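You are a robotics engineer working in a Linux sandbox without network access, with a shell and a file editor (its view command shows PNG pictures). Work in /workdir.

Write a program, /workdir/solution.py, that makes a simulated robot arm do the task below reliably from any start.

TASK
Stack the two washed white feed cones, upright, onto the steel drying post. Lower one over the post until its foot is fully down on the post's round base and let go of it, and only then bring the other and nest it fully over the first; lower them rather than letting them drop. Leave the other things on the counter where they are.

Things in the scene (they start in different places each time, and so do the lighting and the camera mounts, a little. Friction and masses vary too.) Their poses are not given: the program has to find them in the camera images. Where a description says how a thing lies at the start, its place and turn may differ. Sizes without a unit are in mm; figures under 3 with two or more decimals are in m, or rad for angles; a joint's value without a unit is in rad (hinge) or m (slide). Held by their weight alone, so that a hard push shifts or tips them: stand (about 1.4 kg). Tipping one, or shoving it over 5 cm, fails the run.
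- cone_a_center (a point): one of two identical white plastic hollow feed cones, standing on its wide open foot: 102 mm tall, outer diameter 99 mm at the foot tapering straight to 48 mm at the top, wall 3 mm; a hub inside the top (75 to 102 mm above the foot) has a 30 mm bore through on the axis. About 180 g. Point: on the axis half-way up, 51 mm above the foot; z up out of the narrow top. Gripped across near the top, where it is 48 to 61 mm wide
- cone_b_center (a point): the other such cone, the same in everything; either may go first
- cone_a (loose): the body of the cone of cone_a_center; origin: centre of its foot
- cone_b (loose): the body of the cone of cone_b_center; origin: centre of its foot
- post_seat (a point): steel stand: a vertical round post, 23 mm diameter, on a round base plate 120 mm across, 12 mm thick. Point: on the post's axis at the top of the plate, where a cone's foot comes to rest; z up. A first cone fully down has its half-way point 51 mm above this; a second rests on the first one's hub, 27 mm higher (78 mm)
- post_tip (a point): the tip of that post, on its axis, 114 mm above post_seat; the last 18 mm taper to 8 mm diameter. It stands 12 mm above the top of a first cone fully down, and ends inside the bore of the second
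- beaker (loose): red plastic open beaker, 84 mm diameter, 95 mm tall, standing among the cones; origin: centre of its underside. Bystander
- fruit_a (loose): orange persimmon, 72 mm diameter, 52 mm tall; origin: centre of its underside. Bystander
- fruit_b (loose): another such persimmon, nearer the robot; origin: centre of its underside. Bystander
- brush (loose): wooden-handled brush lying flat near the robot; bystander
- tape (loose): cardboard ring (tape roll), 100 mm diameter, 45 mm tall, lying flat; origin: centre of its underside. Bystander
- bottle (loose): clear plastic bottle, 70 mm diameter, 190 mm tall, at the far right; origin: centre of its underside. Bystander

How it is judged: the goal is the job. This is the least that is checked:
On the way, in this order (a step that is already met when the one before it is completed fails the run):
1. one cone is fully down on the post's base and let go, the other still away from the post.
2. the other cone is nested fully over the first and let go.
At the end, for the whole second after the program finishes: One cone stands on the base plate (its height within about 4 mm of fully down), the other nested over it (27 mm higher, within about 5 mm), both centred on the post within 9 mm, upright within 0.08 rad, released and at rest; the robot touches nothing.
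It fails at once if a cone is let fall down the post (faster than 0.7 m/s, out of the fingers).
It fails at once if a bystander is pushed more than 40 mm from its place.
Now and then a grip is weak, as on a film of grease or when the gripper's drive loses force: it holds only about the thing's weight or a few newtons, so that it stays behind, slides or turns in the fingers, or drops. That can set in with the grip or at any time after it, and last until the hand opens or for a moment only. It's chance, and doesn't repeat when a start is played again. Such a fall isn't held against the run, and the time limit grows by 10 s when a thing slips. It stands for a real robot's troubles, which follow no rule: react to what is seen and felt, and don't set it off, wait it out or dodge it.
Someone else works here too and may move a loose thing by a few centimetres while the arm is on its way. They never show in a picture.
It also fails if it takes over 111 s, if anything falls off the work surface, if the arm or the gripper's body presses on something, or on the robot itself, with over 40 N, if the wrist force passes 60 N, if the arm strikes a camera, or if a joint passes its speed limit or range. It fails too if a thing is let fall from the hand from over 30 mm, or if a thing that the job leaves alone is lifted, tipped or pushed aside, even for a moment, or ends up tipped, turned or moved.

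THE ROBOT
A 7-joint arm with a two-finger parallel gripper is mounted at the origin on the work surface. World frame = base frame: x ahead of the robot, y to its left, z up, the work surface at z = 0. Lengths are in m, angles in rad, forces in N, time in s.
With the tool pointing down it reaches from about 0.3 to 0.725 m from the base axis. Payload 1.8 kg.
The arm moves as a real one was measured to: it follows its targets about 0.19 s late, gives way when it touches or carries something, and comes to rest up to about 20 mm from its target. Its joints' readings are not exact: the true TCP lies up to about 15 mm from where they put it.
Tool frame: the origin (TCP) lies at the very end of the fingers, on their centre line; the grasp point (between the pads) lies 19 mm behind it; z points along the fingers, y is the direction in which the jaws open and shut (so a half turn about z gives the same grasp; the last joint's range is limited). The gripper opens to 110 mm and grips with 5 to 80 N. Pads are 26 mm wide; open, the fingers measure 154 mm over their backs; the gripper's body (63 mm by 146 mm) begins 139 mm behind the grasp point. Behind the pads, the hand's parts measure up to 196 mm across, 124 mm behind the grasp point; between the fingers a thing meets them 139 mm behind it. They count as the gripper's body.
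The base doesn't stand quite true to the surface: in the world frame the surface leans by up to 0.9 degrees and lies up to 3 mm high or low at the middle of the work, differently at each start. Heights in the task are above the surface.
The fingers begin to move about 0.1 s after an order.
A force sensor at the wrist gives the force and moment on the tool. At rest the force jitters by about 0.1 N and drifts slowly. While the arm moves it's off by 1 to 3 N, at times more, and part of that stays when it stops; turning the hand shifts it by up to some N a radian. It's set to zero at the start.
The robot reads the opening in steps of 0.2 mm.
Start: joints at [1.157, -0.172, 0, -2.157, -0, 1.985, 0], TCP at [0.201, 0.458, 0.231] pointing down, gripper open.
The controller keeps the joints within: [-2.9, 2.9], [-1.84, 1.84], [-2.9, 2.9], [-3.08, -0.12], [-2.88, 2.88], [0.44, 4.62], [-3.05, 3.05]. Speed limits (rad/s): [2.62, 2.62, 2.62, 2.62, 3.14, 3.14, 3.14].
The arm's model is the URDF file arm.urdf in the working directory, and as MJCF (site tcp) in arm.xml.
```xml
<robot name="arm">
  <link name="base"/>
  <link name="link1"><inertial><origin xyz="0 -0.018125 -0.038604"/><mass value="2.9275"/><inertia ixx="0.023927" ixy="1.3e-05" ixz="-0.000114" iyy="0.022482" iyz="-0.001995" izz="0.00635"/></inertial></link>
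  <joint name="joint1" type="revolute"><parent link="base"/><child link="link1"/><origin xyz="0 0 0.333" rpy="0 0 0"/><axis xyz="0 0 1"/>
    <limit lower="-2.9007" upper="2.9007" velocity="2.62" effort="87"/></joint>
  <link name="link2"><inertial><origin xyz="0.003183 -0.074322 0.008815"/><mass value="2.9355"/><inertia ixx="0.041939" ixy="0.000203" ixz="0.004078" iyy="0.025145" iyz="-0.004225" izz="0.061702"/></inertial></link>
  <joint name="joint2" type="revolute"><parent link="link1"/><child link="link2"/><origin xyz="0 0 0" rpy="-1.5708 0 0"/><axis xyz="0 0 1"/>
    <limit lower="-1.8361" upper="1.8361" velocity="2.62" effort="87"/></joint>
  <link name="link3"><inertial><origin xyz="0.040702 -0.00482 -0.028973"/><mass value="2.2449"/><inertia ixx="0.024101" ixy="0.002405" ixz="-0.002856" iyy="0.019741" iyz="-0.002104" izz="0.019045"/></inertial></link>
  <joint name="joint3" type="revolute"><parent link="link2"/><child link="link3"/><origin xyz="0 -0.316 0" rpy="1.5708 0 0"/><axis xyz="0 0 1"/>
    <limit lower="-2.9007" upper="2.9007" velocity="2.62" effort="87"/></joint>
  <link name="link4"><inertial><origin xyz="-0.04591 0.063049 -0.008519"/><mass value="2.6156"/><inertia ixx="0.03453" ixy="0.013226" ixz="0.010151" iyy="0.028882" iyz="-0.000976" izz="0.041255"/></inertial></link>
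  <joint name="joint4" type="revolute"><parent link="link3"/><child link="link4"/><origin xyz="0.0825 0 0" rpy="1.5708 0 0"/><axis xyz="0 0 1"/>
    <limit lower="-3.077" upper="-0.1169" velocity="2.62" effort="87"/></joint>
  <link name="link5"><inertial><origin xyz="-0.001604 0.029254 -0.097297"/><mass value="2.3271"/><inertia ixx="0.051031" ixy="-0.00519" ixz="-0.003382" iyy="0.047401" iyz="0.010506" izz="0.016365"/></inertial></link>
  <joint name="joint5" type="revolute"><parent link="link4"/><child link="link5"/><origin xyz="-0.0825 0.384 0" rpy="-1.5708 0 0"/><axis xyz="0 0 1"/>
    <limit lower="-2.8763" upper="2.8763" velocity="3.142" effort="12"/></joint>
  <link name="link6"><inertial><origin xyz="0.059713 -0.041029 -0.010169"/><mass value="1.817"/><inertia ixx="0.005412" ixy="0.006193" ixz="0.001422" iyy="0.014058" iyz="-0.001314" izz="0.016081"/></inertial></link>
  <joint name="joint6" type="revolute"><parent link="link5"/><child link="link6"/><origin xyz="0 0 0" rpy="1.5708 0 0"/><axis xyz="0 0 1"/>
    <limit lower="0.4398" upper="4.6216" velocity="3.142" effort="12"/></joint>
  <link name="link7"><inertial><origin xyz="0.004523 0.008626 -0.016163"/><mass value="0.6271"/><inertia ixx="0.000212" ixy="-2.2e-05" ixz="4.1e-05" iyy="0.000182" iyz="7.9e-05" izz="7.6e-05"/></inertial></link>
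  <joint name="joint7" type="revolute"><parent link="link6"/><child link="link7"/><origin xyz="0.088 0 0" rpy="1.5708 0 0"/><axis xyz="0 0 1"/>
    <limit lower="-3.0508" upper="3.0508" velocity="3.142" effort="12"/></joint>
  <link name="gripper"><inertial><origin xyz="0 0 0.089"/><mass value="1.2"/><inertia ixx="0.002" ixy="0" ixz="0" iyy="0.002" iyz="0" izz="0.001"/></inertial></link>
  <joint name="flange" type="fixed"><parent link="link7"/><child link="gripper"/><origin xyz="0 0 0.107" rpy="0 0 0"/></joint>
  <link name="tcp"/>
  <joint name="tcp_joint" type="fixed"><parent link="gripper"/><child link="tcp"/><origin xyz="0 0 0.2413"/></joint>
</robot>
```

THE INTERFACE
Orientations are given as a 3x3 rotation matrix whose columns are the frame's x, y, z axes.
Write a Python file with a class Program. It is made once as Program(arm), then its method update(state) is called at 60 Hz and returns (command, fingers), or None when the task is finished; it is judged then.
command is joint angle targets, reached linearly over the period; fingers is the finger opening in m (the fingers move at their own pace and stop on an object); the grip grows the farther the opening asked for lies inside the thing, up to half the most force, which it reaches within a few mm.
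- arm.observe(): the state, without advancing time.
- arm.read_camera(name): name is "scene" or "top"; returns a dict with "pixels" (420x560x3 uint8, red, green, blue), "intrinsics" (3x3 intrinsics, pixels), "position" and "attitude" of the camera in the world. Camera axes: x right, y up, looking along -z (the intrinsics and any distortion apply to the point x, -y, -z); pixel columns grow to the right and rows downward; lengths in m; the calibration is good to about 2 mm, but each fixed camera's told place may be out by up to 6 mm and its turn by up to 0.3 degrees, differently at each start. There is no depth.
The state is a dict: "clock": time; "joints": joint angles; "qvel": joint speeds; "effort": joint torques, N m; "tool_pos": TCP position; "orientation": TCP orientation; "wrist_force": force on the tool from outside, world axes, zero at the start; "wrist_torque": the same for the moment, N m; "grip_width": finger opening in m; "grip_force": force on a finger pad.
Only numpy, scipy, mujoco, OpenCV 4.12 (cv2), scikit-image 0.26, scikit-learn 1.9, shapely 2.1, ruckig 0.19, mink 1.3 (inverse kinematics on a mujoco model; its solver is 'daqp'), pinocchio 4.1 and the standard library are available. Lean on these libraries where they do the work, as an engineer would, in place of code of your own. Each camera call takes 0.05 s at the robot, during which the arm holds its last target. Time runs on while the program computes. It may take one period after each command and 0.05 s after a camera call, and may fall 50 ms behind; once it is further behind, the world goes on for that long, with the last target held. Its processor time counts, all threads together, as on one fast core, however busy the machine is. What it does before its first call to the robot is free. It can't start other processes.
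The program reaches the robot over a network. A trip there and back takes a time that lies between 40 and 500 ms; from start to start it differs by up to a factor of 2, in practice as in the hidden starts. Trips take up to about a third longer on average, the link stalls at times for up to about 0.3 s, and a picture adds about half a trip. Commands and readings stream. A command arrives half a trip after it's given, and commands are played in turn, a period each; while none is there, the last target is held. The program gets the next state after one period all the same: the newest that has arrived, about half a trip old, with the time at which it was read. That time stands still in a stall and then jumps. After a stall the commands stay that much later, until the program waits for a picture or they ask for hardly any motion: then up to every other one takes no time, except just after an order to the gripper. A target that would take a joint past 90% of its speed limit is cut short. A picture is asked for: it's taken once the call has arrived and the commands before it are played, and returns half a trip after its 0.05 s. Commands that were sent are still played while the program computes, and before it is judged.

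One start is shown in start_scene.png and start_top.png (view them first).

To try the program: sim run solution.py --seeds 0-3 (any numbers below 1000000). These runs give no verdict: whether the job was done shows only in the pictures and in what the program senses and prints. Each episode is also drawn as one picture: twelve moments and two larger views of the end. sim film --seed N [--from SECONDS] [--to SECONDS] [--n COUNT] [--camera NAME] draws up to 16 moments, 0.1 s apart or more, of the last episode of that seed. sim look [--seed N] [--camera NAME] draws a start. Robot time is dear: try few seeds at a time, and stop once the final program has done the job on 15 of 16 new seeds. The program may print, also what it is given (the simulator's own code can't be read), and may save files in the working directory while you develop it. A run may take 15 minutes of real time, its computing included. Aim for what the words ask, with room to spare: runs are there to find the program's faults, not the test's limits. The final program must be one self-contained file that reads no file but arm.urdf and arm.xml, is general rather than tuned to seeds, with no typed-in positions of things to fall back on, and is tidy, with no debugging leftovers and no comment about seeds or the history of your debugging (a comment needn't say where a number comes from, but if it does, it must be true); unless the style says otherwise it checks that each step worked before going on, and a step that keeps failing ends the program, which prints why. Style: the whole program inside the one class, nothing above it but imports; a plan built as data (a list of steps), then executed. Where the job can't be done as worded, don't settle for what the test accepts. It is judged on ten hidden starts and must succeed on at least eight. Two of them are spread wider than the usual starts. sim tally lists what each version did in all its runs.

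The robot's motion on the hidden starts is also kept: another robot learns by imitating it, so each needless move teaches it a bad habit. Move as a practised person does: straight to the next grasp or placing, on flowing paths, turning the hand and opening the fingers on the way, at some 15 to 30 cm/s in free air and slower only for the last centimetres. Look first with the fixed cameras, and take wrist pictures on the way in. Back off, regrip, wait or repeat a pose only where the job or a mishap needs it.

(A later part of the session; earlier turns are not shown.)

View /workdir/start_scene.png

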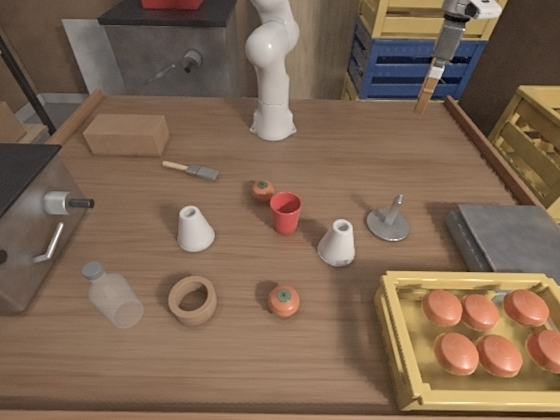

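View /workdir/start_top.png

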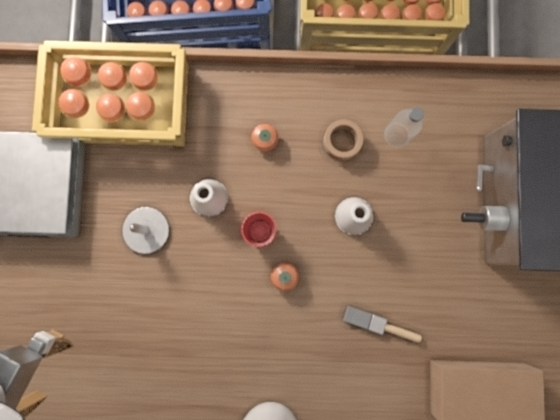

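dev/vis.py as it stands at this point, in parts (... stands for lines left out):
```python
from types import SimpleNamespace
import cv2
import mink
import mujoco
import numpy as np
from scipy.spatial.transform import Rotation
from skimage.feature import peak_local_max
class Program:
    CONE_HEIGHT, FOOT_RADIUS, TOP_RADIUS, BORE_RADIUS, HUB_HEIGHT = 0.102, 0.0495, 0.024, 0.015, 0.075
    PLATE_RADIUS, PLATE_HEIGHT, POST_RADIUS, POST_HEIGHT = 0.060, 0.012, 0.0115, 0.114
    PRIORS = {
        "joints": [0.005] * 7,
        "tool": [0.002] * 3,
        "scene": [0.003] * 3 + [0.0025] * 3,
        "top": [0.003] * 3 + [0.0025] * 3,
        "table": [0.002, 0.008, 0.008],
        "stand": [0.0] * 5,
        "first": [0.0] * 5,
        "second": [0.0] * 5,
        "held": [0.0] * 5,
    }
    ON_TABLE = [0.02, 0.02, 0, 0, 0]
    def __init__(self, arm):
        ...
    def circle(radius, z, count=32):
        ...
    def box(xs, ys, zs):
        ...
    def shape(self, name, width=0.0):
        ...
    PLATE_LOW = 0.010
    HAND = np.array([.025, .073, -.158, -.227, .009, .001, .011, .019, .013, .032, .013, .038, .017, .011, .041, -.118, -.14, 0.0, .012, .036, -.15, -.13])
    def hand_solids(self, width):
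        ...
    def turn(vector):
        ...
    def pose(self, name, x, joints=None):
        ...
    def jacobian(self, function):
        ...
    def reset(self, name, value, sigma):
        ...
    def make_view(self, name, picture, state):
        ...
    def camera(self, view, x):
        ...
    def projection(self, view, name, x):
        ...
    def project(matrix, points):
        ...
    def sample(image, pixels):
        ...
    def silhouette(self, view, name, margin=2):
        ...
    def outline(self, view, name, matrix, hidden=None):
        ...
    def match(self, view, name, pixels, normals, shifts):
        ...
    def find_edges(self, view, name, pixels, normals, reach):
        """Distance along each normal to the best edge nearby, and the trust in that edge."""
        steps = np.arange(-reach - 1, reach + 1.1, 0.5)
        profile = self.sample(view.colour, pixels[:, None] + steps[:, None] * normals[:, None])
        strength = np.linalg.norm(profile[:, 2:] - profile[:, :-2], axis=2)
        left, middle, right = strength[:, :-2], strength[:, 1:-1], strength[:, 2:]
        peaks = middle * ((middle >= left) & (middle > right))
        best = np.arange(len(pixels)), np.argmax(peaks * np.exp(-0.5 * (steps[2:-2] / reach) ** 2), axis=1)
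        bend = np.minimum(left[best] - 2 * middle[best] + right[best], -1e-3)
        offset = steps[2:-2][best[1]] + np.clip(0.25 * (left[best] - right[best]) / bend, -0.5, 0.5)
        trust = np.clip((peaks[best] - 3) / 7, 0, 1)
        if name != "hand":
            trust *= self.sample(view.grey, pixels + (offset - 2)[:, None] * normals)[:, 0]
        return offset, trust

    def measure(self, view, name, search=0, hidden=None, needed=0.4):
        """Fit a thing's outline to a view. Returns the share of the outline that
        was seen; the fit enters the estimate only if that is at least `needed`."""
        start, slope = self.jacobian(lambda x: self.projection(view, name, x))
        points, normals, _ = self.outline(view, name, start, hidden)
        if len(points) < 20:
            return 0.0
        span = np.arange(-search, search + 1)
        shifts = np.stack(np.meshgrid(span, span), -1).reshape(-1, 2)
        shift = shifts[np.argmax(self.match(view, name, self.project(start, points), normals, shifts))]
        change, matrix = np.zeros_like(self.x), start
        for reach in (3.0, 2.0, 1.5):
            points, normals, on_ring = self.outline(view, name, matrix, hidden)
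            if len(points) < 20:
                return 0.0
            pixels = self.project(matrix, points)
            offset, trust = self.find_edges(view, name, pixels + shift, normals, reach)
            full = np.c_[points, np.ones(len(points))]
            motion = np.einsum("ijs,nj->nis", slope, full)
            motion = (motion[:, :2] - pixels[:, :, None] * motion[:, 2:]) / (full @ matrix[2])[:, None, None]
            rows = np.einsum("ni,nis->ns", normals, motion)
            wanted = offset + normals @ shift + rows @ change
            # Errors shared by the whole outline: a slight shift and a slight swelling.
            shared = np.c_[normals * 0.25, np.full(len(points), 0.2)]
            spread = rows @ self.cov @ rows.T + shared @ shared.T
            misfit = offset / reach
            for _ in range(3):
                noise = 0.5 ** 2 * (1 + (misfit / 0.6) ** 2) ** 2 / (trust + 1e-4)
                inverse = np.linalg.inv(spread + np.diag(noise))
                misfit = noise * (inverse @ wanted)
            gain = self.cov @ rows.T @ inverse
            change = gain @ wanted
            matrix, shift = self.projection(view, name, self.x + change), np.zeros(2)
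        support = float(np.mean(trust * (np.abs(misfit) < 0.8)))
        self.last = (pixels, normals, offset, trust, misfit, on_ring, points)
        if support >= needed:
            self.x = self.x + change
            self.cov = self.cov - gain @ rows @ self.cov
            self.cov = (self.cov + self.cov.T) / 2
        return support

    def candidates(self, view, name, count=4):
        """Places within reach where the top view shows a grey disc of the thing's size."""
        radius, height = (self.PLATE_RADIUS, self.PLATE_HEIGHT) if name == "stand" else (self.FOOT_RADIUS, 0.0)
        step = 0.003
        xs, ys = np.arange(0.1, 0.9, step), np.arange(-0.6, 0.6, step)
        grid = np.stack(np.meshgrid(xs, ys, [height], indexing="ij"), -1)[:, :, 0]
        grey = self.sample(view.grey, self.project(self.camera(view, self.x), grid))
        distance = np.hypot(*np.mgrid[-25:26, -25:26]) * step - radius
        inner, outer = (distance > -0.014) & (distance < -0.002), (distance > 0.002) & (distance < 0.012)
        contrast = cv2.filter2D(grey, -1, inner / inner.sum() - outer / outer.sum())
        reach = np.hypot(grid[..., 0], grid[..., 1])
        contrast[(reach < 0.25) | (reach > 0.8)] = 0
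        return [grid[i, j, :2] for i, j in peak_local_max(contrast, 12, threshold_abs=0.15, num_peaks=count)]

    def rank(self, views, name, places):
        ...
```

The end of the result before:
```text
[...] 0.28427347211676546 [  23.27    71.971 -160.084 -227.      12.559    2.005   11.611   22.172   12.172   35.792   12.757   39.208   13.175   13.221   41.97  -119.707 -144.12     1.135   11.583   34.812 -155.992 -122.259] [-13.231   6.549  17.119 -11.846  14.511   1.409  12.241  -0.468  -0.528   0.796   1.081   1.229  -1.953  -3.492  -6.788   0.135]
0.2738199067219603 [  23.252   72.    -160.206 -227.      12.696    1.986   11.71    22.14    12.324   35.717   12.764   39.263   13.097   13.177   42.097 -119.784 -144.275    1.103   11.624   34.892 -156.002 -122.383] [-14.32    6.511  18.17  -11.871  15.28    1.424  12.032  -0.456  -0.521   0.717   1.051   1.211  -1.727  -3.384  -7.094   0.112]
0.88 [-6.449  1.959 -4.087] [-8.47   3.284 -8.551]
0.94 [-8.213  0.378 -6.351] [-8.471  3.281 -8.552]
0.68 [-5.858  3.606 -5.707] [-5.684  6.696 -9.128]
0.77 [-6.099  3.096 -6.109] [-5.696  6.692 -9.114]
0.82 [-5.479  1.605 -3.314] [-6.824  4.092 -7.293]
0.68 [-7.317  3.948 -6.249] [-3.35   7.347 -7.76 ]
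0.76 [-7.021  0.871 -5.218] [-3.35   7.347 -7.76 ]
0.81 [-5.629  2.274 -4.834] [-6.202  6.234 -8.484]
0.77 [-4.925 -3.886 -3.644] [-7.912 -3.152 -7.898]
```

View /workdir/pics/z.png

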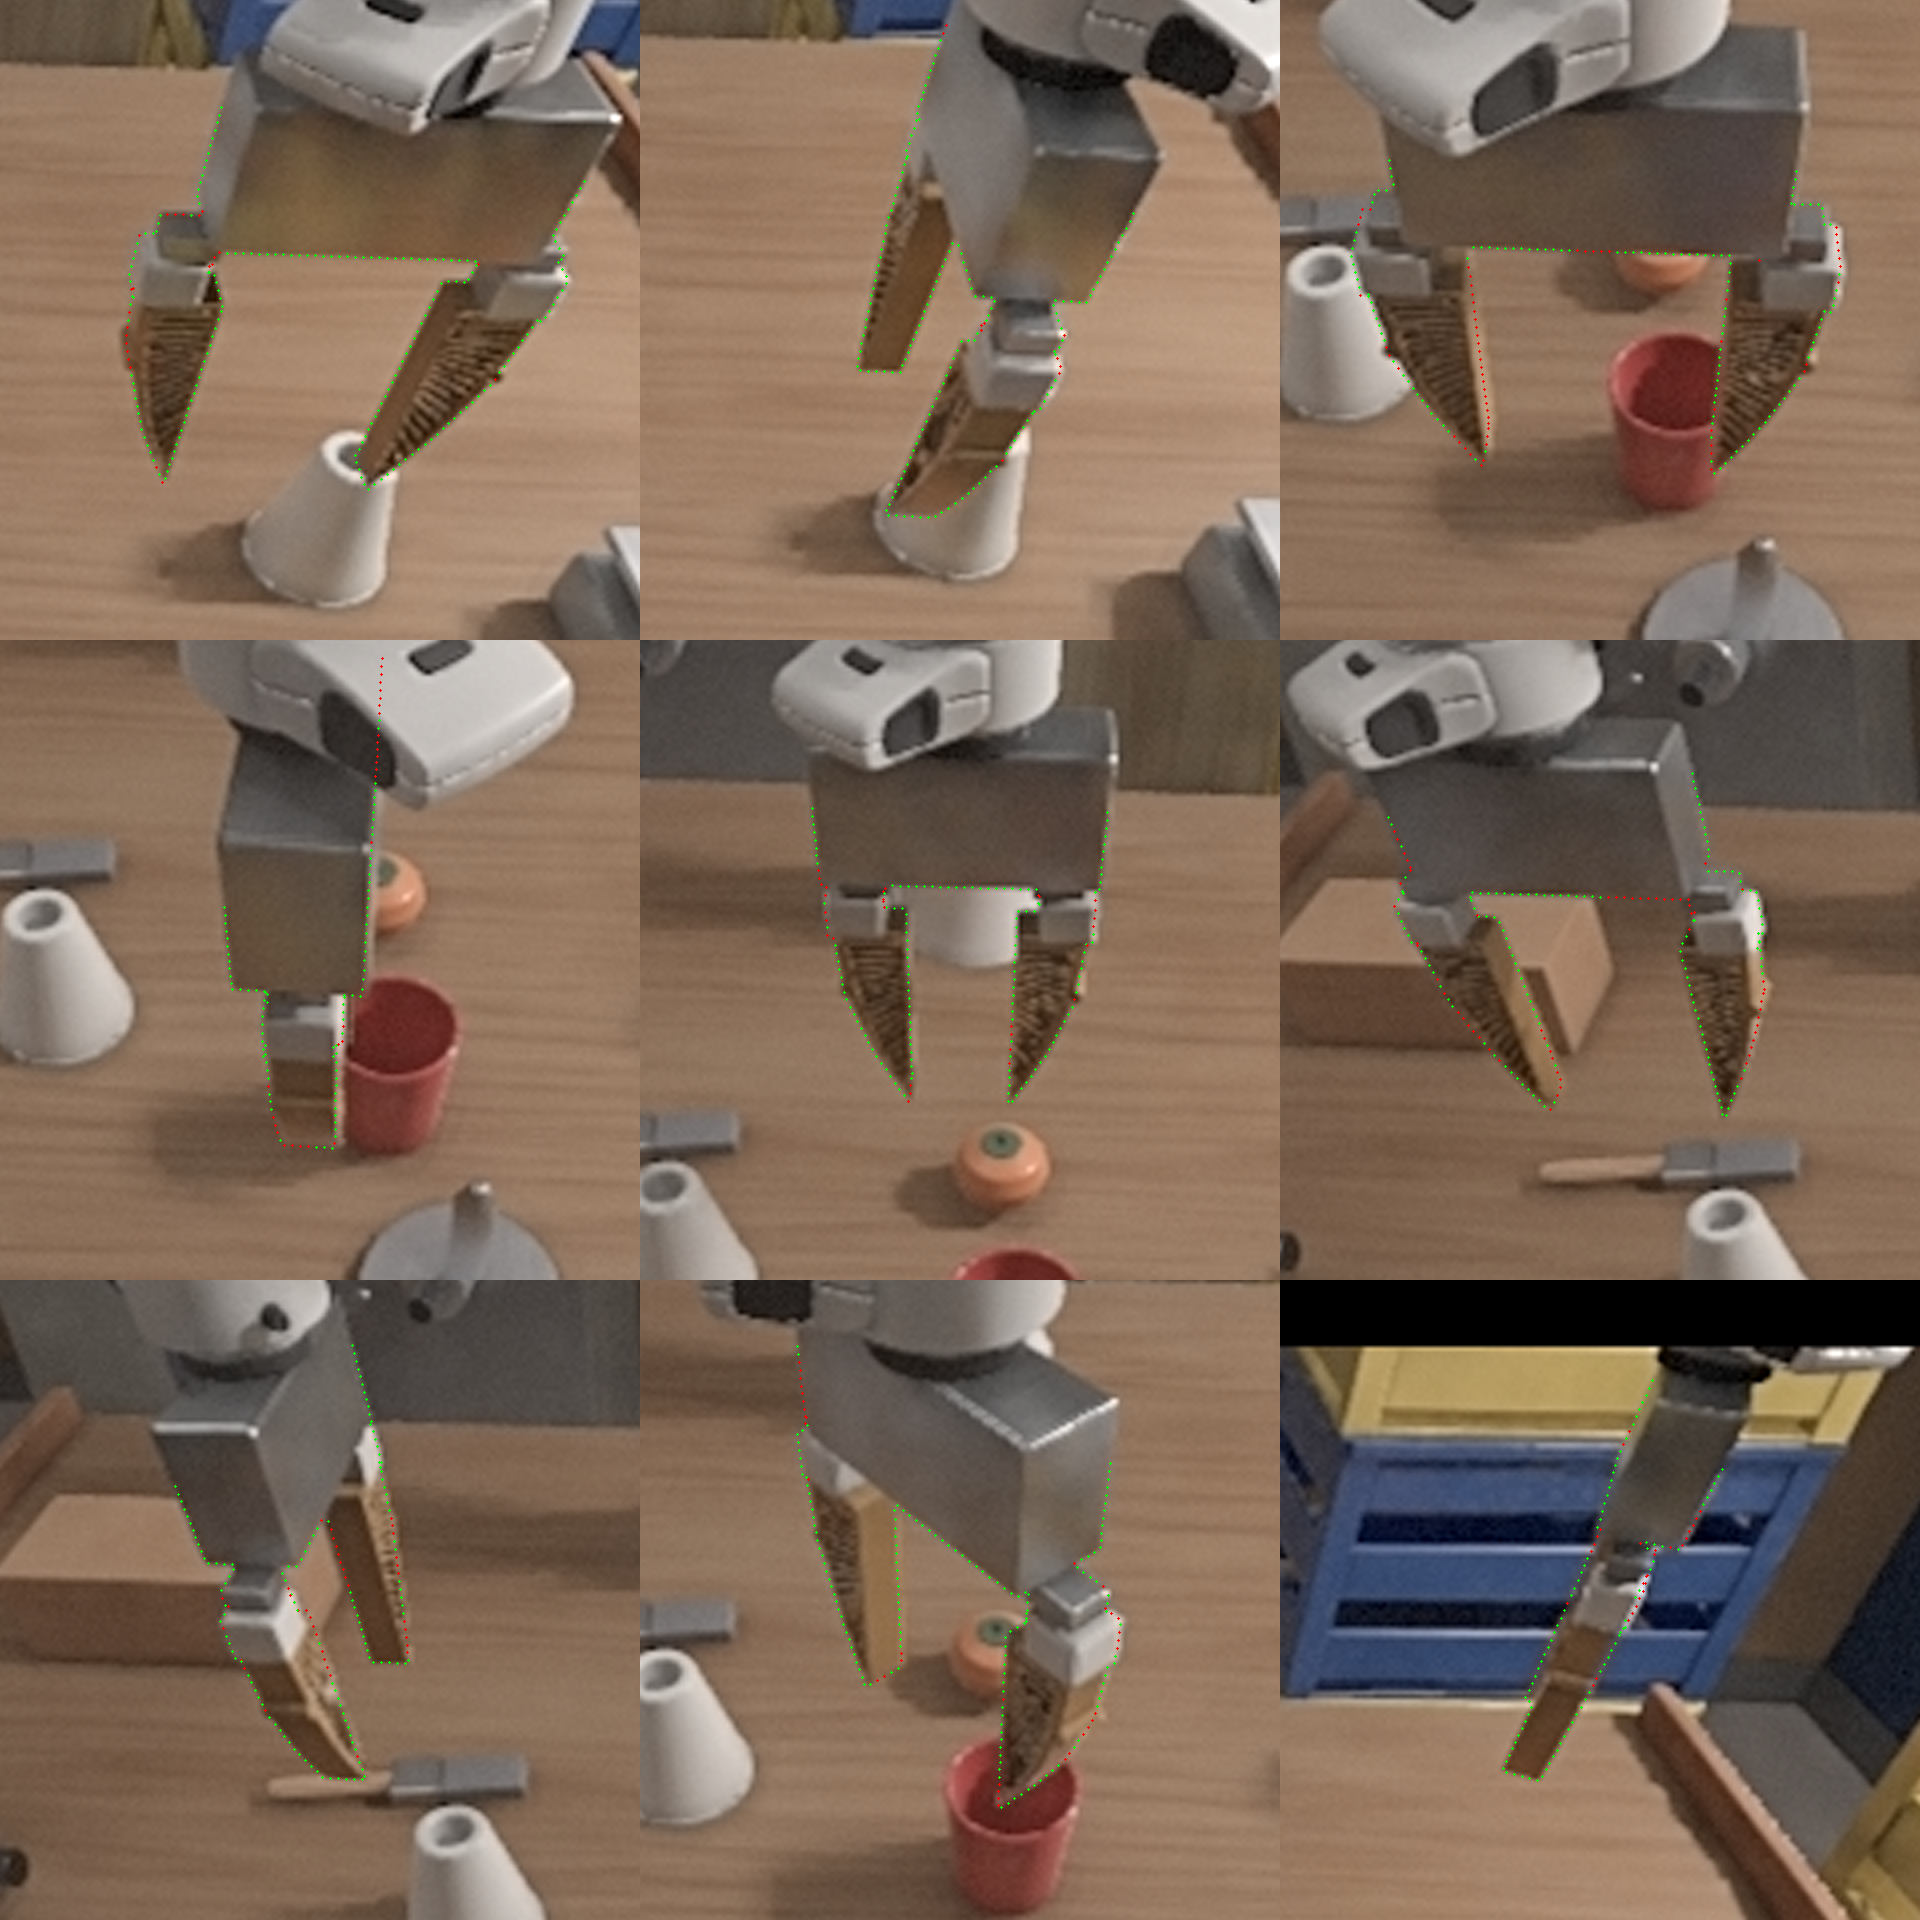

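```bash
cd /workdir; cat > solution.py <<'E'
from collections import Counter, deque
from types import SimpleNamespace

import cv2
import mink
import mujoco
import numpy as np
from scipy.ndimage import convolve1d
from skimage.feature import peak_local_max


class Program:
    """Stacks two feed cones on the drying post.

    One Kalman filter holds the errors of the joints, the cameras and the
    surface together with the poses of the things. It is fed by fitting the
    things' outlines, and the hand's, to the pictures, and by the grip's width.

    A hand target is (x, y, z, yaw, pitch, opening); pitch is about the jaws' axis.
    """

    PERIOD = 1 / 60

    CONE_HEIGHT, FOOT_RADIUS, TOP_RADIUS, HUB_HEIGHT = 0.102, 0.0495, 0.024, 0.075
    PLATE_RADIUS, PLATE_HEIGHT, POST_RADIUS, TIP_HEIGHT = 0.060, 0.012, 0.0115, 0.126
    SEAT_HEIGHT = {"first": 0.012, "second": 0.039}

    OPEN, SHUT = 0.096, 0.040     # shut is narrower than a cone's top and wider than the post
    GRIP_DEPTH = 0.027            # fingertips below the cone's top
    HAND_TRAVEL = 0.155           # height of the empty fingertips between places
    FOOT_TRAVEL = 0.150           # height of a carried cone's foot
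    FAST, NEAR, SLOW = 0.27, 0.15, 0.045
    TURN_SPEED = 1.3
    ATTEMPTS = 4

    # The arm as a spring with dry friction, for feeding its give forward.
    JOINT_STIFFNESS = np.array([40.0, 30.0, 50.0, 25.0, 35.0, 25.0, 10.0])
    FLANGE_STIFFNESS = np.array([300.0] * 3 + [10.0] * 3)
    FRICTION = np.array([0.7, 0.9, 0.5, 0.8, 0.3, 0.55, 0.3])
    SAG_FORCE, CONE_WEIGHT, LEAD = 2.0, 1.8, 0.12

    # Standard deviations at the start. A thing's pose is (x, y, height, tilt x, tilt y);
    # a held cone's is (x, y, grip depth, roll, swing) in the hand.
    PRIORS = {
        "joints": [0.007] * 7,
        "tool": [0.002] * 3,
        "scene": [0.0035] * 3 + [0.003] * 3,
        "top": [0.0035] * 3 + [0.003] * 3,
        "table": [0.002, 0.008, 0.008],
        "stand": [0.0] * 5,
        "first": [0.0] * 5,
        "second": [0.0] * 5,
        "held": [0.0] * 5,
    }
    ON_TABLE = [0.02, 0.02, 0, 0, 0]

    def __init__(self, arm):
        cv2.setNumThreads(1)
        self.arm = arm
        self.model = mujoco.MjModel.from_xml_path("arm.xml")
        self.data = mujoco.MjData(self.model)
        self.solver = mink.Configuration(self.model)
        self.reach_task = mink.FrameTask("tcp", "site", 1.0, 0.5, lm_damping=0.1)
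        self.elbow_task = mink.PostureTask(self.model, [0, 0, 0.02, 0, 0, 0, 0])
        self.elbow_task.set_target(np.zeros(7))
        self.limits = [mink.ConfigurationLimit(self.model, min_distance_from_limits=0.06)]

        ends = np.cumsum([len(sigma) for sigma in self.PRIORS.values()])
        self.at = {name: slice(end - len(sigma), end) for (name, sigma), end in zip(self.PRIORS.items(), ends)}
        self.x = np.zeros(ends[-1])
        self.cov = np.diag(np.concatenate(list(self.PRIORS.values())) ** 2)

        self.history = deque(maxlen=60)
        self.applied = self.x.copy()
        self.rubbing = np.zeros(7)
        self.load = 0.0
        self.holding = False
        self.failures = Counter()
        self.script = self.execute(self.make_plan())

    def update(self, state):
        if not self.history or state["clock"] > self.history[-1]["clock"]:
            self.history.append(state)
        self.state = state
        return next(self.script, None)

    # ------------------------------------------------------------------ the plan

    def make_plan(self):
        """Steps as (action, cone, action to go back to if it fails)."""
        plan = [("survey", None, "survey")]
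        for cone in self.SEAT_HEIGHT:
            plan += [
                ("reach", cone, "reach"),
                ("grasp", cone, "reach"),
                ("carry", cone, "reach"),
                ("lower", cone, "carry"),
                ("release", cone, "release"),
            ]
        return plan + [("confirm", "second", "confirm")]

    def execute(self, plan):
        """Run the steps. Each checks itself and returns what went wrong, if anything."""
        self.take_over()
        order = [step[:2] for step in plan]
        index = 0
        while index < len(plan):
            action, cone, retry = plan[index]
            trouble = yield from getattr(self, action)(cone)
            if trouble is None:
                index += 1
                continue
            self.failures[action, cone] += 1
            print(f"{action} ({cone}): {trouble}")
            if self.failures[action, cone] >= self.ATTEMPTS:
                print(f"Stopping: {action} keeps failing.")
                return
            index = order.index((retry, cone))
        print("Both cones are on the post.")

    # ------------------------------------------------------------------ the steps

    def survey(self, _):
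        """Find the stand and the cones with both cameras. The cone nearer the post goes first."""
        views = [self.look("top"), self.look("scene")]
        stands = self.rank(views, "stand", self.candidates(views[0], "stand"))
        cones = self.rank(views, "first", self.candidates(views[0], "first"))
        if not stands or len(cones) < 2:
            yield from self.hold(0.1)
            return f"saw {len(stands)} stands and {len(cones)} cones"
        cones = sorted(cones[:2], key=lambda place: np.linalg.norm(place - stands[0]))
        for name, place in zip(("stand", "first", "second"), [stands[0], *cones]):
            self.reset(name, [*place, 0, 0, 0], self.ON_TABLE)
            for view in views:
                self.measure(view, name, 6)
        self.measure(views[1], "hand", 8)
        self.overview = views
        self.yaw = {name: self.choose_yaw(name) for name in ("stand", "first", "second")}

    def reach(self, cone):
        """Go above the cone and see exactly where it and the hand are."""
        x, y, z = self.pose(cone)[1]
        hover = np.array([x, y, z + self.HAND_TRAVEL, self.yaw[cone], 0, self.OPEN])
        route = [(hover, self.FAST)]
        if self.target[2] < hover[2] - 0.01:
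            route.insert(0, (self.above(hover[2] + 0.01), self.NEAR))
        yield from self.move(*route)
        view = yield from self.look_at_hand()
        if not self.relocate(view, cone):
            return "the cone is not where it was"

    def grasp(self, cone):
        """Come down around the cone's top and close."""
        rot, foot = self.pose(cone)
        grip = np.r_[foot + rot[:, 2] * (self.CONE_HEIGHT - self.GRIP_DEPTH), self.target[3:]]
        clear = grip + [0, 0, self.GRIP_DEPTH + 0.025, 0, 0, 0]
        near = grip + [0, 0, 0.008, 0, 0, 0]
        rest = self.force()
        bumped = yield from self.move((clear, self.NEAR), (near, self.NEAR), (grip, self.SLOW), blend=0.35,
                                      until=lambda: self.force() > rest + 7)
        if bumped:
            return "the fingers came down on something"
        self.target[5] = self.SHUT
        yield from self.hold(2.5, until=self.fingers_stopped)
        depth = self.grip_depth()
        if abs(depth - self.GRIP_DEPTH) > 0.016:
            self.target[5] = self.OPEN
            yield from self.hold(0.4)
            return f"the fingers closed to {self.state['grip_width'] * 1000:.0f} mm"
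        self.holding = True
        self.reset("held", [0, 0, depth, 0, 0], [0.01, 0.001, 0.0015, 0.01, 0.02])
        joints = self.state["joints"]
        axes = self.pose("hand", joints)[0].T[[0, 2]]
        self.constrain(lambda x: axes @ (self.pose("held", joints, x)[1] - self.pose(cone, None, x)[1]),
                       [0.002, 0.001])

    def carry(self, cone):
        """Lift the cone over everything, bring it above the post and see how it hangs."""
        hover = self.over_post(self.FOOT_TRAVEL)
        route = [(hover, self.FAST)]
        if self.target[2] < hover[2] - 0.02:
            route.insert(0, (self.above(hover[2] + 0.008), 0.8 * self.FAST))
        slipped = yield from self.move(*route, until=self.slipping)
        if slipped:
            self.holding = False
            self.target[5] = self.OPEN
            return "the cone slipped"
        view = yield from self.look_at_hand()
        self.loosen("held", [0.002, 0.0005, 0.0005, 0.02, 0.04])
        hand = self.silhouette(view, "hand")
        if not self.measure(view, "held", 6, hand):
            return "the cone can't be seen in the hand"
        self.measure(view, "stand", 3, hand | self.silhouette(view, "held"))

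    def lower(self, cone):
        """Lower the cone down the post until its seat pushes back."""
        seat = self.SEAT_HEIGHT[cone]
        rest = self.force()
        route = [(self.over_post(height), speed) for height, speed in
                 ((self.TIP_HEIGHT, self.NEAR), (seat + 0.04, self.NEAR), (seat + 0.012, 0.09), (seat - 0.005, self.SLOW))]
        yield from self.move(*route, blend=0.35, until=lambda: self.force() > rest + 9)
        for _ in range(4):
            yield from self.hold(1.5, until=lambda: self.arm_stopped() and self.force() > rest + 2)
            if self.force() > rest + 2:
                break
            yield from self.move((self.above(self.target[2] - 0.005), self.SLOW), blend=0.2)
        else:
            return "the cone found no seat"
        gap = self.pose("held", self.state["joints"])[1][2] - self.pose("stand")[1][2] - seat
        if gap > 0.007:
            return f"the cone stuck {gap * 1000:.0f} mm above its seat"

    def release(self, cone):
        """Open the fingers and ease off the pressure."""
        self.holding = False
        self.target[5] = self.OPEN
        yield from self.hold(0.25)

    def confirm(self, cone):
        """Rise clear of the stack and look at it."""
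        yield from self.move((self.above(self.target[2] + 0.08), self.NEAR))
        view = yield from self.look_at_hand()
        if not self.seated(view, cone):
            return "the cone is not on its seat"

    # ------------------------------------------------------------------ feeling

    def recent(self, key, seconds):
        now = self.history[-1]["clock"]
        return np.array([state[key] for state in self.history if state["clock"] >= now - seconds])

    def force(self):
        """Upward force on the hand."""
        return self.recent("wrist_force", 0.1)[:, 2].mean()

    def arm_stopped(self):
        heights = self.recent("tool_pos", 0.12)[:, 2]
        return len(heights) > 2 and np.ptp(heights) < 0.0006

    def fingers_stopped(self):
        widths = self.recent("grip_width", 0.1)
        return len(widths) > 2 and np.ptp(widths) < 0.0005 and widths[-1] < self.OPEN - 0.004

    def grip_depth(self):
        """How far below the cone's top the fingertips are, from the taper's width there."""
        taper = (self.FOOT_RADIUS - self.TOP_RADIUS) / self.CONE_HEIGHT
        return (self.state["grip_width"] / 2 - self.TOP_RADIUS) / taper

    def slipping(self):
        return self.grip_depth() < self.x[self.at["held"]][2] - 0.008

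    # ------------------------------------------------------------------ moving

    def take_over(self):
        """Start the targets from where the arm stands."""
        rot = self.state["orientation"]
        self.target = np.r_[self.state["tool_pos"], np.arctan2(rot[1, 0], rot[0, 0]), 0, self.state["grip_width"]]
        self.home = self.target.copy()
        self.solver.update(self.state["joints"])

    def attitude(self, yaw, pitch):
        return self.turn([0, 0, yaw]) @ self.turn([0, pitch, 0]) * [1, -1, -1]

    def above(self, z):
        return np.r_[self.target[:2], z, self.target[3:]]

    def over_post(self, height):
        """The target that puts the held cone's hub on the post's axis, its foot at a height above the surface."""
        hand, tcp = self.pose("hand", self.state["joints"])
        cone, foot = self.pose("held", self.state["joints"])
        hub = hand.T @ (foot + cone[:, 2] * self.HUB_HEIGHT - tcp)
        stand, base = self.pose("stand")
        place = base + stand[:, 2] * (height + self.HUB_HEIGHT) - self.attitude(self.yaw["stand"], 0) @ hub
        return np.r_[place, self.yaw["stand"], 0, self.SHUT]

    def command(self):
        """Joint targets for the current hand target, allowing for the arm's errors, sag, friction and lag."""
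        self.applied += 0.12 * (self.x - self.applied)
        self.load += 0.08 * (self.SAG_FORCE + self.holding * self.CONE_WEIGHT - self.load)
        before = self.solver.q
        self.reach_task.set_target(mink.SE3.from_rotation_and_translation(
            mink.SO3.from_matrix(self.attitude(*self.target[3:5])), self.target[:3] - self.applied[self.at["tool"]]))
        step = mink.solve_ik(self.solver, [self.reach_task, self.elbow_task], 1.0, "daqp", 1e-5, limits=self.limits)
        step /= max(1.0, np.abs(step).max() / (1.8 * self.PERIOD))
        self.solver.update(before + step)
        self.rubbing = np.clip(self.rubbing + np.clip(step / 0.001, -0.2, 0.2), -1, 1)
        flange = np.zeros((6, 7))
        mujoco.mj_jacBody(self.model, self.solver.data, flange[:3], flange[3:], self.model.nbody - 1)
        stiffness = np.diag(self.JOINT_STIFFNESS) + flange.T * self.FLANGE_STIFFNESS @ flange
        give = np.linalg.solve(stiffness, self.FRICTION * self.rubbing + flange[2] * self.load)
        joints = self.solver.q - self.applied[self.at["joints"]] + give + step * self.LEAD / self.PERIOD
        return joints, self.target[5]

    def hold(self, seconds, until=None):
        """Keep the target for a time; returns True if `until` came true first."""
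        for _ in range(round(seconds / self.PERIOD)):
            if until and until():
                return True
            yield self.command()
        return False

    def move(self, *route, blend=0.55, until=None):
        """Pass through (target, speed) pairs in one smooth motion; returns True if `until` cut it short."""
        points = np.array([self.target] + [point for point, _ in route])
        legs = np.diff(points, axis=0)
        times = np.maximum(np.linalg.norm(legs[:, :3], axis=1) / [speed for _, speed in route],
                           np.abs(legs[:, 3:5]).max(axis=1) / self.TURN_SPEED)
        times = np.r_[0, np.cumsum(times + 1e-6)]
        clock = np.arange(-blend / 2, times[-1] + blend / 2 + self.PERIOD, self.PERIOD)
        path = np.column_stack([np.interp(clock, times, column) for column in points.T])
        window = np.hanning(2 * round(blend / self.PERIOD / 2) + 1)
        for point in convolve1d(path, window / window.sum(), axis=0, mode="nearest"):
            if until and until():
                yield from self.brake()
                return True
            self.pace, self.target = point - self.target, point
            yield self.command()
        return False

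    def brake(self):
        for share in np.linspace(1, 0, 14):
            self.target = self.target + share * self.pace
            yield self.command()

    def choose_yaw(self, name):
        """A turn of the hand that faces the scene camera and keeps the fingers clear of other things."""
        foot = self.pose(name)[1]
        sight = self.overview[1].picture["position"] - foot
        facing = np.arctan2(sight[1], sight[0])
        swept = np.array([(x, side * y, z) for x in np.linspace(-0.03, 0.03, 7) for side in (1, -1)
                          for z in np.arange(0.085, 0.21, 0.012)
                          for y in np.arange(0.055, 0.08 + 0.4 * (z - 0.085), 0.008)])
        masks = [view.cluttered & (1 - self.silhouette(view, name, 3)) for view in self.overview]

        def cost(yaw):
            points = foot + swept @ self.turn([0, 0, yaw]).T
            seen = [self.sample(mask, self.project(self.camera(view, self.x), points))
                    for view, mask in zip(self.overview, masks)]
            return 60 * np.mean(seen[0] & seen[1]) + abs(yaw - facing)

        return min(facing + np.linspace(-1.5, 1.5, 21), key=cost)

    # ------------------------------------------------------------------ shapes

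    @staticmethod
    def turned(*profile):
        """Corners of a round solid from (radius, height) pairs."""
        angles = np.linspace(0, 2 * np.pi, 32, endpoint=False)
        return np.vstack([np.c_[r * np.cos(angles), r * np.sin(angles), np.full(32, z)] for r, z in profile])

    @staticmethod
    def block(*sections):
        """Corners of a solid from (half width in x, least y, most y, z) sections, in mm."""
        return np.array([(x, y, z) for half, *ys, z in sections for x in (-half, half) for y in ys]) / 1000

    def solids(self, name, width):
        """A thing as the cameras see it: convex solids in its own frame."""
        if name == "hand":
            body = self.block((23.3, -72, 72, -160), (23.3, -72, 72, -227))
            finger = self.block((12.3, 1, 2, 0), (12.3, 1, 22, -40), (12.3, 1, 35.7, -80), (12.3, 1, 39.2, -122))
            holder = self.block((13, 13, 42, -120), (13, 13, 42, -144))
            slide = self.block((11.6, 12, 35, -135), (11.6, 12, 35, -156))
            return [body] + [(part + [0, width / 2, 0]) * [1, side, 1]
                             for side in (1, -1) for part in (finger, holder, slide)]
        if name == "stand":
            plate = self.turned((self.PLATE_RADIUS, self.PLATE_HEIGHT - 0.002), (self.PLATE_RADIUS, self.PLATE_HEIGHT))
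            post = self.turned((self.POST_RADIUS, self.PLATE_HEIGHT), (self.POST_RADIUS, self.TIP_HEIGHT - 0.018),
                               (0.004, self.TIP_HEIGHT))
            return [plate, post]
        return [self.turned((self.FOOT_RADIUS, 0), (self.TOP_RADIUS, self.CONE_HEIGHT))]

    # ------------------------------------------------------------------ the estimate

    @staticmethod
    def turn(vector):
        return cv2.Rodrigues(np.array(vector, float))[0]

    def pose(self, name, joints=None, x=None):
        """A thing's rotation and origin in the world."""
        x = self.x if x is None else x
        if name in ("hand", "held"):
            self.data.qpos[:] = joints + x[self.at["joints"]]
            mujoco.mj_kinematics(self.model, self.data)
            hand = self.data.site_xmat[0].reshape(3, 3).copy()
            tcp = self.data.site_xpos[0] + x[self.at["tool"]]
            if name == "hand":
                return hand, tcp
            dx, dy, depth, roll, swing = x[self.at["held"]]
            cone = hand @ self.turn([roll, swing, 0]) * [1, -1, -1]
            return cone, tcp + hand @ [dx, dy, 0] - cone[:, 2] * (self.CONE_HEIGHT - depth)
        px, py, height, tilt_x, tilt_y = x[self.at[name]]
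        level, slope_x, slope_y = x[self.at["table"]]
        rot = self.turn([slope_y, -slope_x, 0]) @ self.turn([tilt_x, tilt_y, 0])
        return rot, np.array([px, py, height + level + slope_x * (px - 0.5) + slope_y * py])

    def linearise(self, function):
        value = function(self.x)
        slope = np.zeros(value.shape + self.x.shape)
        for index in np.flatnonzero(np.diag(self.cov)):
            x = self.x.copy()
            x[index] += 1e-5
            slope[..., index] = (function(x) - value) / 1e-5
        return value, slope

    def reset(self, name, value, sigma):
        at = self.at[name]
        self.x[at] = value
        self.cov[at] = self.cov[:, at] = 0
        self.loosen(name, sigma)

    def loosen(self, name, sigma):
        self.cov[self.at[name], self.at[name]] += np.diag(np.square(sigma))

    def absorb(self, gain, rows, change):
        self.x = self.x + change
        cov = self.cov - gain @ rows @ self.cov
        self.cov = (cov + cov.T) / 2

    def constrain(self, function, sigma):
        """Take in that a function of the estimate is zero, to within sigma."""
        value, rows = self.linearise(function)
        gain = self.cov @ rows.T @ np.linalg.inv(rows @ self.cov @ rows.T + np.diag(np.square(sigma)))
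        self.absorb(gain, rows, -gain @ value)

    # ------------------------------------------------------------------ seeing

    def look(self, camera):
        """Take a picture and prepare it for fitting."""
        picture = self.arm.read_camera(camera)
        state = self.arm.observe()
        red, green, blue = cv2.split(cv2.GaussianBlur(picture["pixels"].astype(np.float32), (0, 0), 0.5))
        colour = cv2.merge([(red + green + blue) / 3, red - blue, red - green])
        warmth = np.log((red + 10) / (blue + 10))
        warmth /= np.median(warmth[140:320:4, 140:420:4])
        gx, gy = (cv2.Sobel(colour, -1, *order, scale=0.125) for order in ((1, 0), (0, 1)))
        return SimpleNamespace(
            name=camera, picture=picture, joints=state["joints"], width=state["grip_width"], colour=colour,
            grey=np.clip((0.85 - warmth) / 0.3, 0, 1), cluttered=np.uint8(np.abs(warmth - 1) > 0.4),
            edges=[cv2.transform(product, np.ones((1, 3))) for product in (gx * gx, gx * gy, gy * gy)])

    def look_at_hand(self):
        """Let the arm come to rest, take a scene picture and locate the hand in it."""
        yield from self.hold(0.2)
        view = self.look("scene")
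        self.loosen("tool", [0.001] * 3)
        self.measure(view, "hand", 10)
        return view

    def relocate(self, view, cone):
        """Look for a standing cone at or near its last place."""
        self.loosen(cone, self.ON_TABLE)
        return self.measure(view, cone, 30, self.silhouette(view, "hand"))

    def seated(self, view, cone):
        """Whether the view shows the cone on its seat."""
        self.reset(cone, [*self.x[self.at["stand"]][:2], self.SEAT_HEIGHT[cone], 0, 0], [0.002, 0.002, 0.01, 0, 0])
        return (self.measure(view, cone, 4, self.silhouette(view, "hand"))
                and abs(self.x[self.at[cone]][2] - self.SEAT_HEIGHT[cone]) < 0.008)

    def camera(self, view, x):
        """The 3x4 projection from the world to a view."""
        error = x[self.at[view.name]]
        attitude = self.turn(error[3:]) @ view.picture["attitude"] * [1, -1, -1]
        return view.picture["intrinsics"] @ attitude.T @ np.c_[np.eye(3), -view.picture["position"] - error[:3]]

    def projection(self, view, name, x):
        """The 3x4 projection from a thing's frame to a view."""
        frame = np.eye(4)
        frame[:3, :3], frame[:3, 3] = self.pose(name, view.joints, x)
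        return self.camera(view, x) @ frame

    @staticmethod
    def project(matrix, points):
        image = points @ matrix[:, :3].T + matrix[:, 3]
        return image[..., :2] / image[..., 2:]

    @staticmethod
    def sample(image, pixels):
        pixels = np.float32(pixels).reshape(len(pixels), -1, 2)
        return cv2.remap(image, pixels, None, cv2.INTER_LINEAR, borderMode=cv2.BORDER_REPLICATE)

    def silhouette(self, view, name, margin=2):
        mask = np.zeros(view.grey.shape, np.uint8)
        matrix = self.projection(view, name, self.x)
        for solid in self.solids(name, view.width):
            cv2.fillConvexPoly(mask, cv2.convexHull(np.int32(self.project(matrix, solid) * 16)), 1, shift=4)
        return cv2.dilate(mask, np.ones((2 * margin + 1,) * 2, np.uint8))

    def outline(self, view, name, matrix):
        """Points along a thing's outline, in its own frame, and their outward normals in the picture."""
        hulls = []
        for solid in self.solids(name, view.width):
            pixels = np.float32(self.project(matrix, solid))
            order = cv2.convexHull(pixels, returnPoints=False)[:, 0]
            hulls.append((solid[order], pixels[order]))
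        pieces = []
        for corners, pixels in hulls:
            sides = np.roll(pixels, -1, 0) - pixels
            lengths = np.linalg.norm(sides, axis=1) + 1e-9
            ends = np.cumsum(lengths)
            along = np.arange(1.0, ends[-1], 2.0)
            side = np.searchsorted(ends, along)
            back = ((ends[side] - along) / lengths[side])[:, None]
            points = back * corners[side] + (1 - back) * np.roll(corners, -1, 0)[side]
            normals = sides[side, ::-1] * [1, -1] / lengths[side, None]
            outside = self.project(matrix, points) + normals
            free = [all(cv2.pointPolygonTest(hull, pixel, False) < 0 for _, hull in hulls) for pixel in outside]
            pieces.append(np.c_[points, normals][free])
        pieces = np.vstack(pieces)
        if name == "hand":
            pieces = pieces[pieces[:, 2] > -0.205]    # the wrist hides the top of the hand
        return pieces[:, :3], pieces[:, 3:]

    def visible(self, view, pixels, hidden):
        """Which of the pixels lie in the picture and outside the hidden mask."""
        inside = np.all((pixels > 2) & (pixels < np.array(view.grey.shape[::-1]) - 3), axis=1)
        return inside if hidden is None else inside & (self.sample(hidden, pixels)[:, 0] == 0)

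    def best_shift(self, view, name, pixels, normals, search, hidden):
        """The shift, up to `search` pixels, that lays an outline best on the picture's edges, and its score."""
        span = np.arange(-search, search + 1)
        shifts = np.stack(np.meshgrid(span, span), -1).reshape(-1, 2)
        at = np.float32(pixels[:, None] + shifts)
        xx, xy, yy = (self.sample(image, at) for image in view.edges)
        nx, ny = np.float32(normals.T[:, :, None])
        across = nx * nx * xx + 2 * nx * ny * xy + ny * ny * yy
        score = np.clip((np.sqrt(np.abs(across)) - np.sqrt(np.abs(xx + yy - across))) / 10, 0, 1)
        if name != "hand":
            score *= self.sample(view.grey, at - 2 * np.float32(normals[:, None]))
        if hidden is not None:
            score[self.sample(hidden, at) > 0] = 0.2
        score = score.mean(axis=0)
        return shifts[np.argmax(score)], score.max()

    def find_edges(self, view, name, pixels, normals, reach):
        """Distance along each normal to the best edge nearby, and the trust in that edge."""
        steps = np.arange(-reach - 1, reach + 1.1, 0.5)
        profile = self.sample(view.colour, pixels[:, None] + steps[:, None] * normals[:, None])
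        strength = np.linalg.norm(profile[:, 2:] - profile[:, :-2], axis=2)
        left, middle, right, steps = strength[:, :-2], strength[:, 1:-1], strength[:, 2:], steps[2:-2]
        peaks = middle * ((middle >= left) & (middle > right))
        best = np.arange(len(pixels)), np.argmax(peaks * np.exp(-0.5 * (steps / reach) ** 2), axis=1)
        bend = np.minimum(left[best] - 2 * middle[best] + right[best], -1e-3)
        offset = steps[best[1]] + np.clip(0.25 * (left[best] - right[best]) / bend, -0.5, 0.5)
        trust = np.clip((peaks[best] - 3) / 7, 0, 1)
        if name != "hand":
            trust *= self.sample(view.grey, pixels + (offset - 2)[:, None] * normals)[:, 0]
        return offset, trust

    def measure(self, view, name, search, hidden=None, needed=0.45):
        """Fit a thing's outline to a view. If at least the `needed` share of it lies
        on edges, the fit enters the estimate and that share is returned; else 0."""
        matrix, slope = self.linearise(lambda x: self.projection(view, name, x))
        points, normals = self.outline(view, name, matrix)
        shift, _ = self.best_shift(view, name, self.project(matrix, points), normals, search, hidden)
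        change = np.zeros_like(self.x)
        for reach in (3.0, 2.0, 1.5):
            points, normals = self.outline(view, name, matrix)
            pixels = self.project(matrix, points)
            keep = self.visible(view, pixels + shift, hidden)
            if keep.sum() < 20:
                return 0.0
            points, normals, pixels = np.c_[points, np.ones(len(points))][keep], normals[keep], pixels[keep]
            offset, trust = self.find_edges(view, name, pixels + shift, normals, reach)
            motion = np.einsum("ijs,nj->nis", slope, points)
            motion = (motion[:, :2] - pixels[:, :, None] * motion[:, 2:]) / (points @ matrix[2])[:, None, None]
            rows = np.einsum("ni,nis->ns", normals, motion)
            wanted = offset + normals @ shift + rows @ change
            # The whole outline may also appear slightly shifted or swollen.
            factors = np.c_[rows, normals, np.ones(len(points))]
            prior = np.diag(np.r_[np.zeros(len(self.x)), 0.25, 0.25, 0.25] ** 2)
            prior[:-3, :-3] = self.cov
            misfit = offset / reach
            for _ in range(3):
                weighted = factors.T * (trust / (0.5 * (1 + (misfit / 0.6) ** 2)) ** 2)
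                gain = np.linalg.solve(np.eye(len(prior)) + prior @ weighted @ factors, prior @ weighted)
                misfit = wanted - factors @ (gain @ wanted)
            change = gain[:-3] @ wanted
            matrix, shift = self.projection(view, name, self.x + change), np.zeros(2)
        support = np.mean(trust * (np.abs(misfit) < 0.8))
        if support < needed:
            return 0.0
        self.absorb(gain[:-3], rows, change)
        return support

    def candidates(self, view, name):
        """Places within reach where the top view shows a grey disc of the thing's size."""
        radius, height = (self.PLATE_RADIUS, self.PLATE_HEIGHT) if name == "stand" else (self.FOOT_RADIUS, 0.0)
        step = 0.003
        grid = np.stack(np.meshgrid(np.arange(0.1, 0.9, step), np.arange(-0.6, 0.6, step), [height]), -1)[:, :, 0]
        grey = self.sample(view.grey, self.project(self.camera(view, self.x), grid))
        distance = np.hypot(*np.mgrid[-25:26, -25:26]) * step - radius
        inner, outer = (distance > -0.014) & (distance < -0.002), (distance > 0.002) & (distance < 0.012)
        contrast = cv2.filter2D(grey, -1, inner / inner.sum() - outer / outer.sum())
        reach = np.hypot(grid[..., 0], grid[..., 1])
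        contrast[(reach < 0.25) | (reach > 0.8)] = 0
        return [grid[i, j, :2] for i, j in peak_local_max(contrast, 12, threshold_abs=0.15, num_peaks=4)]

    def rank(self, views, name, places):
        """Those of the places where the standing thing fits the views, best first."""
        x, cov = self.x, self.cov
        found = []
        for place in places:
            self.x, self.cov = x.copy(), cov.copy()
            self.reset(name, [*place, 0, 0, 0], self.ON_TABLE)
            if support := self.measure(views[0], name, 4, needed=0.4):
                support += self.measure(views[1], name, 6, needed=0.2)
                found.append((support, self.x[self.at[name]][:2]))
        self.x, self.cov = x, cov
        return [place for support, place in sorted(found, key=lambda entry: -entry[0]) if support > 0.9]
E
cat > dev/wrap.py <<'E'
# appended to a copy of solution.py for logging
import pickle, os, time
Base = Program
class Program(Base):
    def __init__(s, arm):
        super().__init__(arm); s.log=[]; s.pics=[]; s.step=None; s.quiet=False
        np.set_printoptions(precision=1,suppress=True,linewidth=200)
        for n in {p[0] for p in s.make_plan()}|{'find','right'}:
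            if hasattr(s,n): setattr(s,n,s.traced(n,getattr(s,n)))
    def traced(s,n,f):
        def g(c,*a):
            s.step=(n,c); r=yield from f(c,*a); st=s.state
            if n=='survey': print('stand',s.x[s.at['stand']][:2]*1e3,'cones',s.x[s.at['first']][:2]*1e3,s.x[s.at['second']][:2]*1e3,{k:round(float(v),2) for k,v in getattr(s,'yaw',{}).items()})
            tcp=s.pose('hand',st['joints'])[1]
            print(f"[{st['clock']:.1f}] {n} {c} err",(tcp-s.target[:3])*1e3,'off',(tcp-st['tool_pos'])*1e3,'w %.1f gf %.0f Fz %.1f'%(st['grip_width']*1e3,st['grip_force'],s.force()),
              *(('held',s.x[s.at['held']]*1e3) if n in('grasp','carry') else ()),
              *(('foot',(s.pose('held',st['joints'])[1]-s.pose('stand')[1])*1e3) if n=='lower' else ()))
            return r
        return g
    def look(s,c):
        v=super().look(c); s.pics.append(dict(name=c,pic=v.picture,st=s.arm.observe(),step=s.step,x=s.x.copy(),cov=s.cov.copy())); return v
    def measure(s,v,n,*a,**k):
        p0=s.pose(n,v.joints)[1]; r=super().measure(v,n,*a,**k)
        if s.step[0] not in('survey',) and not s.quiet: print('     ',n,'%.2f'%r,(s.pose(n,v.joints)[1]-p0)*1e3)
        s.pics[-1]['after']=s.x.copy()
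        return r
    def update(s,st):
        r=super().update(st)
        s.log.append(dict(st=st,cmd=r,step=s.step,target=s.target.copy(),q=s.solver.q-s.applied[:7],rub=s.rubbing.copy(),load=s.load,x=s.x.copy()))
        if r is None:
            k=s.pics[0]['pic']['position']; name='data/run_%d_%d.pkl'%(time.time()%1e5,os.getpid()); print(name)
            pickle.dump((s.log,s.pics),open(name,'wb'))
        return r
E
cat > dev/run.sh <<'E'
cd /workdir; cat solution.py dev/wrap.py $2 > dev/logged.py; sim run dev/logged.py --seeds $1
E
bash dev/run.sh 0-1
```

```text
seed 0: ran (26.99 s, 0.18 s of it while the program computed)
  peaks (forces smoothed over 0.04 s; joint_speed as a share of its limit): {'wrist_N': 4.69, 'joint_speed': 0.32}
  printed:
    stand [687.1  91.3] cones [ 475.3 -189.1] [445.8 357.4] {'stand': -0.21, 'first': 0.37, 'second': -0.53}
    [0.0] survey None err [-4.9 -3.7 -5.1] off [-4.9 -3.7 -5.1] w 110.4 gf 0 Fz 0.0
          hand 0.77 [ 2.9  2.1 -1.3]
          first 0.94 [-0.6 -0.3 -0.2]
    [4.6] reach first err [-7.5  9.9 -0.6] off [-2.7  6.3 -6.2] w 96.6 gf 0 Fz -0.5
    [7.0] grasp first err [-1.2  2.2 -7.1] off [-2.8  6.7 -3.7] w 61.0 gf 39 Fz -1.6 held [-3.4 -0.  29.4  0.  -1. ]
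          hand 0.86 [ 1.3  1.1 -2.1]
          held 0.91 [-1.   1.2  0.5]
          stand 1.00 [ 0.2 -0.   0.4]
    [9.8] carry first err [-14.5   1.7  -3.6] off [-3.   7.1 -7.2] w 61.0 gf 39 Fz -1.7 held [ -3.1  -0.8  30.   -0.9 -25.3]
    [12.4] lower first err [-1.4  2.9  1.8] off [-4.5  6.6 -7.2] w 61.0 gf 39 Fz 3.2 foot [-3.6  3.   8.8]
    [12.7] release first err [-1.   2.9  1.8] off [-4.5  6.6 -7.2] w 61.0 gf 39 Fz 1.4
          hand 0.86 [-0.5 -0.4  1. ]
          second 0.87 [-0.8  0.3 -0.1]
    [15.4] reach second err [ 0.8 -1.7 -1.6] off [-6.6  1.5 -5.2] w 95.9 gf 0 Fz 0.0
    [17.8] grasp second err [-3.8  0.5 -8.7] off [-6.3 -0.  -3.8] w 61.9 gf 39 Fz -1.5 held [ 0.4  0.  31.2  0.   0.1]
          hand 0.87 [ 1.3 -2.9 -0.7]
          held 0.79 [1.9 1.6 0.5]
          stand 0.98 [ 0.1 -0.   0.2]
    [20.6] carry second err [-11.5  -3.6  -1.8] off [-1.6  3.5 -5.8] w 61.9 gf 39 Fz -1.5 held [  3.5  -0.1  31.8  24.7 -30.9]
    [23.1] lower second err [-1.4  2.1  1.9] off [-3.   3.  -5.8] w 61.9 gf 39 Fz 4.3 foot [-3.8  4.2 36. ]
    [23.4] release second err [-1.4  2.1  1.9] off [-3.   3.  -5.8] w 61.9 gf 39 Fz 3.3
          hand 0.82 [0.8 1.2 2.2]
          second 0.70 [0.2 2.  1. ]
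    [24.7] confirm second err [ -1.    1.9 -19.2] off [-1.7  2.8 -3.6] w 95.9 gf 0 Fz 0.3
    Both cones are on the post.
    data/run_17731_3885.pkl
seed 1: ran (29.15 s, 0.17 s of it while the program computed)
  peaks (forces smoothed over 0.04 s; joint_speed as a share of its limit): {'wrist_N': 5.38, 'joint_speed': 0.35}
  printed:
    stand [ 517.  -350.8] cones [634.7 -51.1] [545.2 342.3] {'stand': 0.6, 'first': 0.14, 'second': -0.91}
    [0.0] survey None err [-3.2 -3.  -5. ] off [-3.2 -3.  -5. ] w 110.4 gf 0 Fz 0.0
          hand 0.64 [-0.2  7.  -1.9]
          first 0.95 [-0.4  0.2 -0.3]
    [4.5] reach first err [-15.9   9.6  -2. ] off [-4.8  8.8 -7.4] w 96.6 gf 0 Fz 1.1
    [7.0] grasp first err [-1.4  1.4 -8.3] off [-4.9  8.9 -5.1] w 61.5 gf 40 Fz -2.0 held [-1.8  0.  30.9  0.  -0.5]
          hand 0.72 [-0.1  0.5  1.2]
          held 0.93 [-2.4 -1.6  0.5]
          stand 0.94 [ 0.  -0.3 -0.1]
    [9.6] carry first err [-1.7  8.7 -0.5] off [ 0.9 10.9 -4. ] w 61.5 gf 40 Fz -1.9 held [ -3.9  -0.9  31.2 -14.4 -15.1]
    [12.2] lower first err [0.4 0.6 5.9] off [-0.2 11.1 -3.8] w 61.7 gf 41 Fz 5.6 foot [ 1.3 -1.  12.9]
    [12.4] release first err [0.5 0.6 5.9] off [-0.2 11.1 -3.8] w 61.7 gf 41 Fz 4.6
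          hand 0.72 [-1.6  2.6 -2. ]
          second 0.89 [ 0.   0.5 -0.1]
    [16.4] reach second err [-11.8 -11.2  -2.7] off [-9.8  7.5 -5.8] w 95.9 gf 0 Fz 0.3
    [18.8] grasp second err [-0.4 -2.1 -8.9] off [-9.4  6.3 -4.6] w 62.4 gf 39 Fz -1.9 held [-3.7  0.  32.3  0.  -1.1]
          hand 0.74 [ 0.2 -0.1 -0.5]
          held 0.91 [-3.9 -1.   0.6]
          stand 0.65 [-0.  -0.1 -0.2]
    [22.9] carry second err [-6.6 20.1 -1.4] off [ 1.2 11.2 -4.9] w 62.4 gf 39 Fz -1.4 held [-7.1 -0.6 32.7 10.2 -3.9]
    [25.3] lower second err [3.  2.3 6. ] off [ 0.5 11.3 -4.9] w 62.4 gf 39 Fz 3.5 foot [ 4.2  2.8 40. ]
    [25.6] release second err [3.3 2.  5.9] off [ 0.5 11.3 -4.9] w 62.4 gf 39 Fz 4.4
          hand 0.73 [1.  1.  1.3]
          second 0.90 [-0.2  0.5 -3.4]
    [26.9] confirm second err [ 3.5  3.9 -4.9] off [ 2.3 12.  -3.5] w 95.9 gf 0 Fz 1.0
    Both cones are on the post.
    data/run_17749_3886.pkl
seed 0 drawn, picture: /workdir/pics/film_19_0.png
seed 1 drawn, picture: /workdir/pics/film_19_1.png
2 run
```

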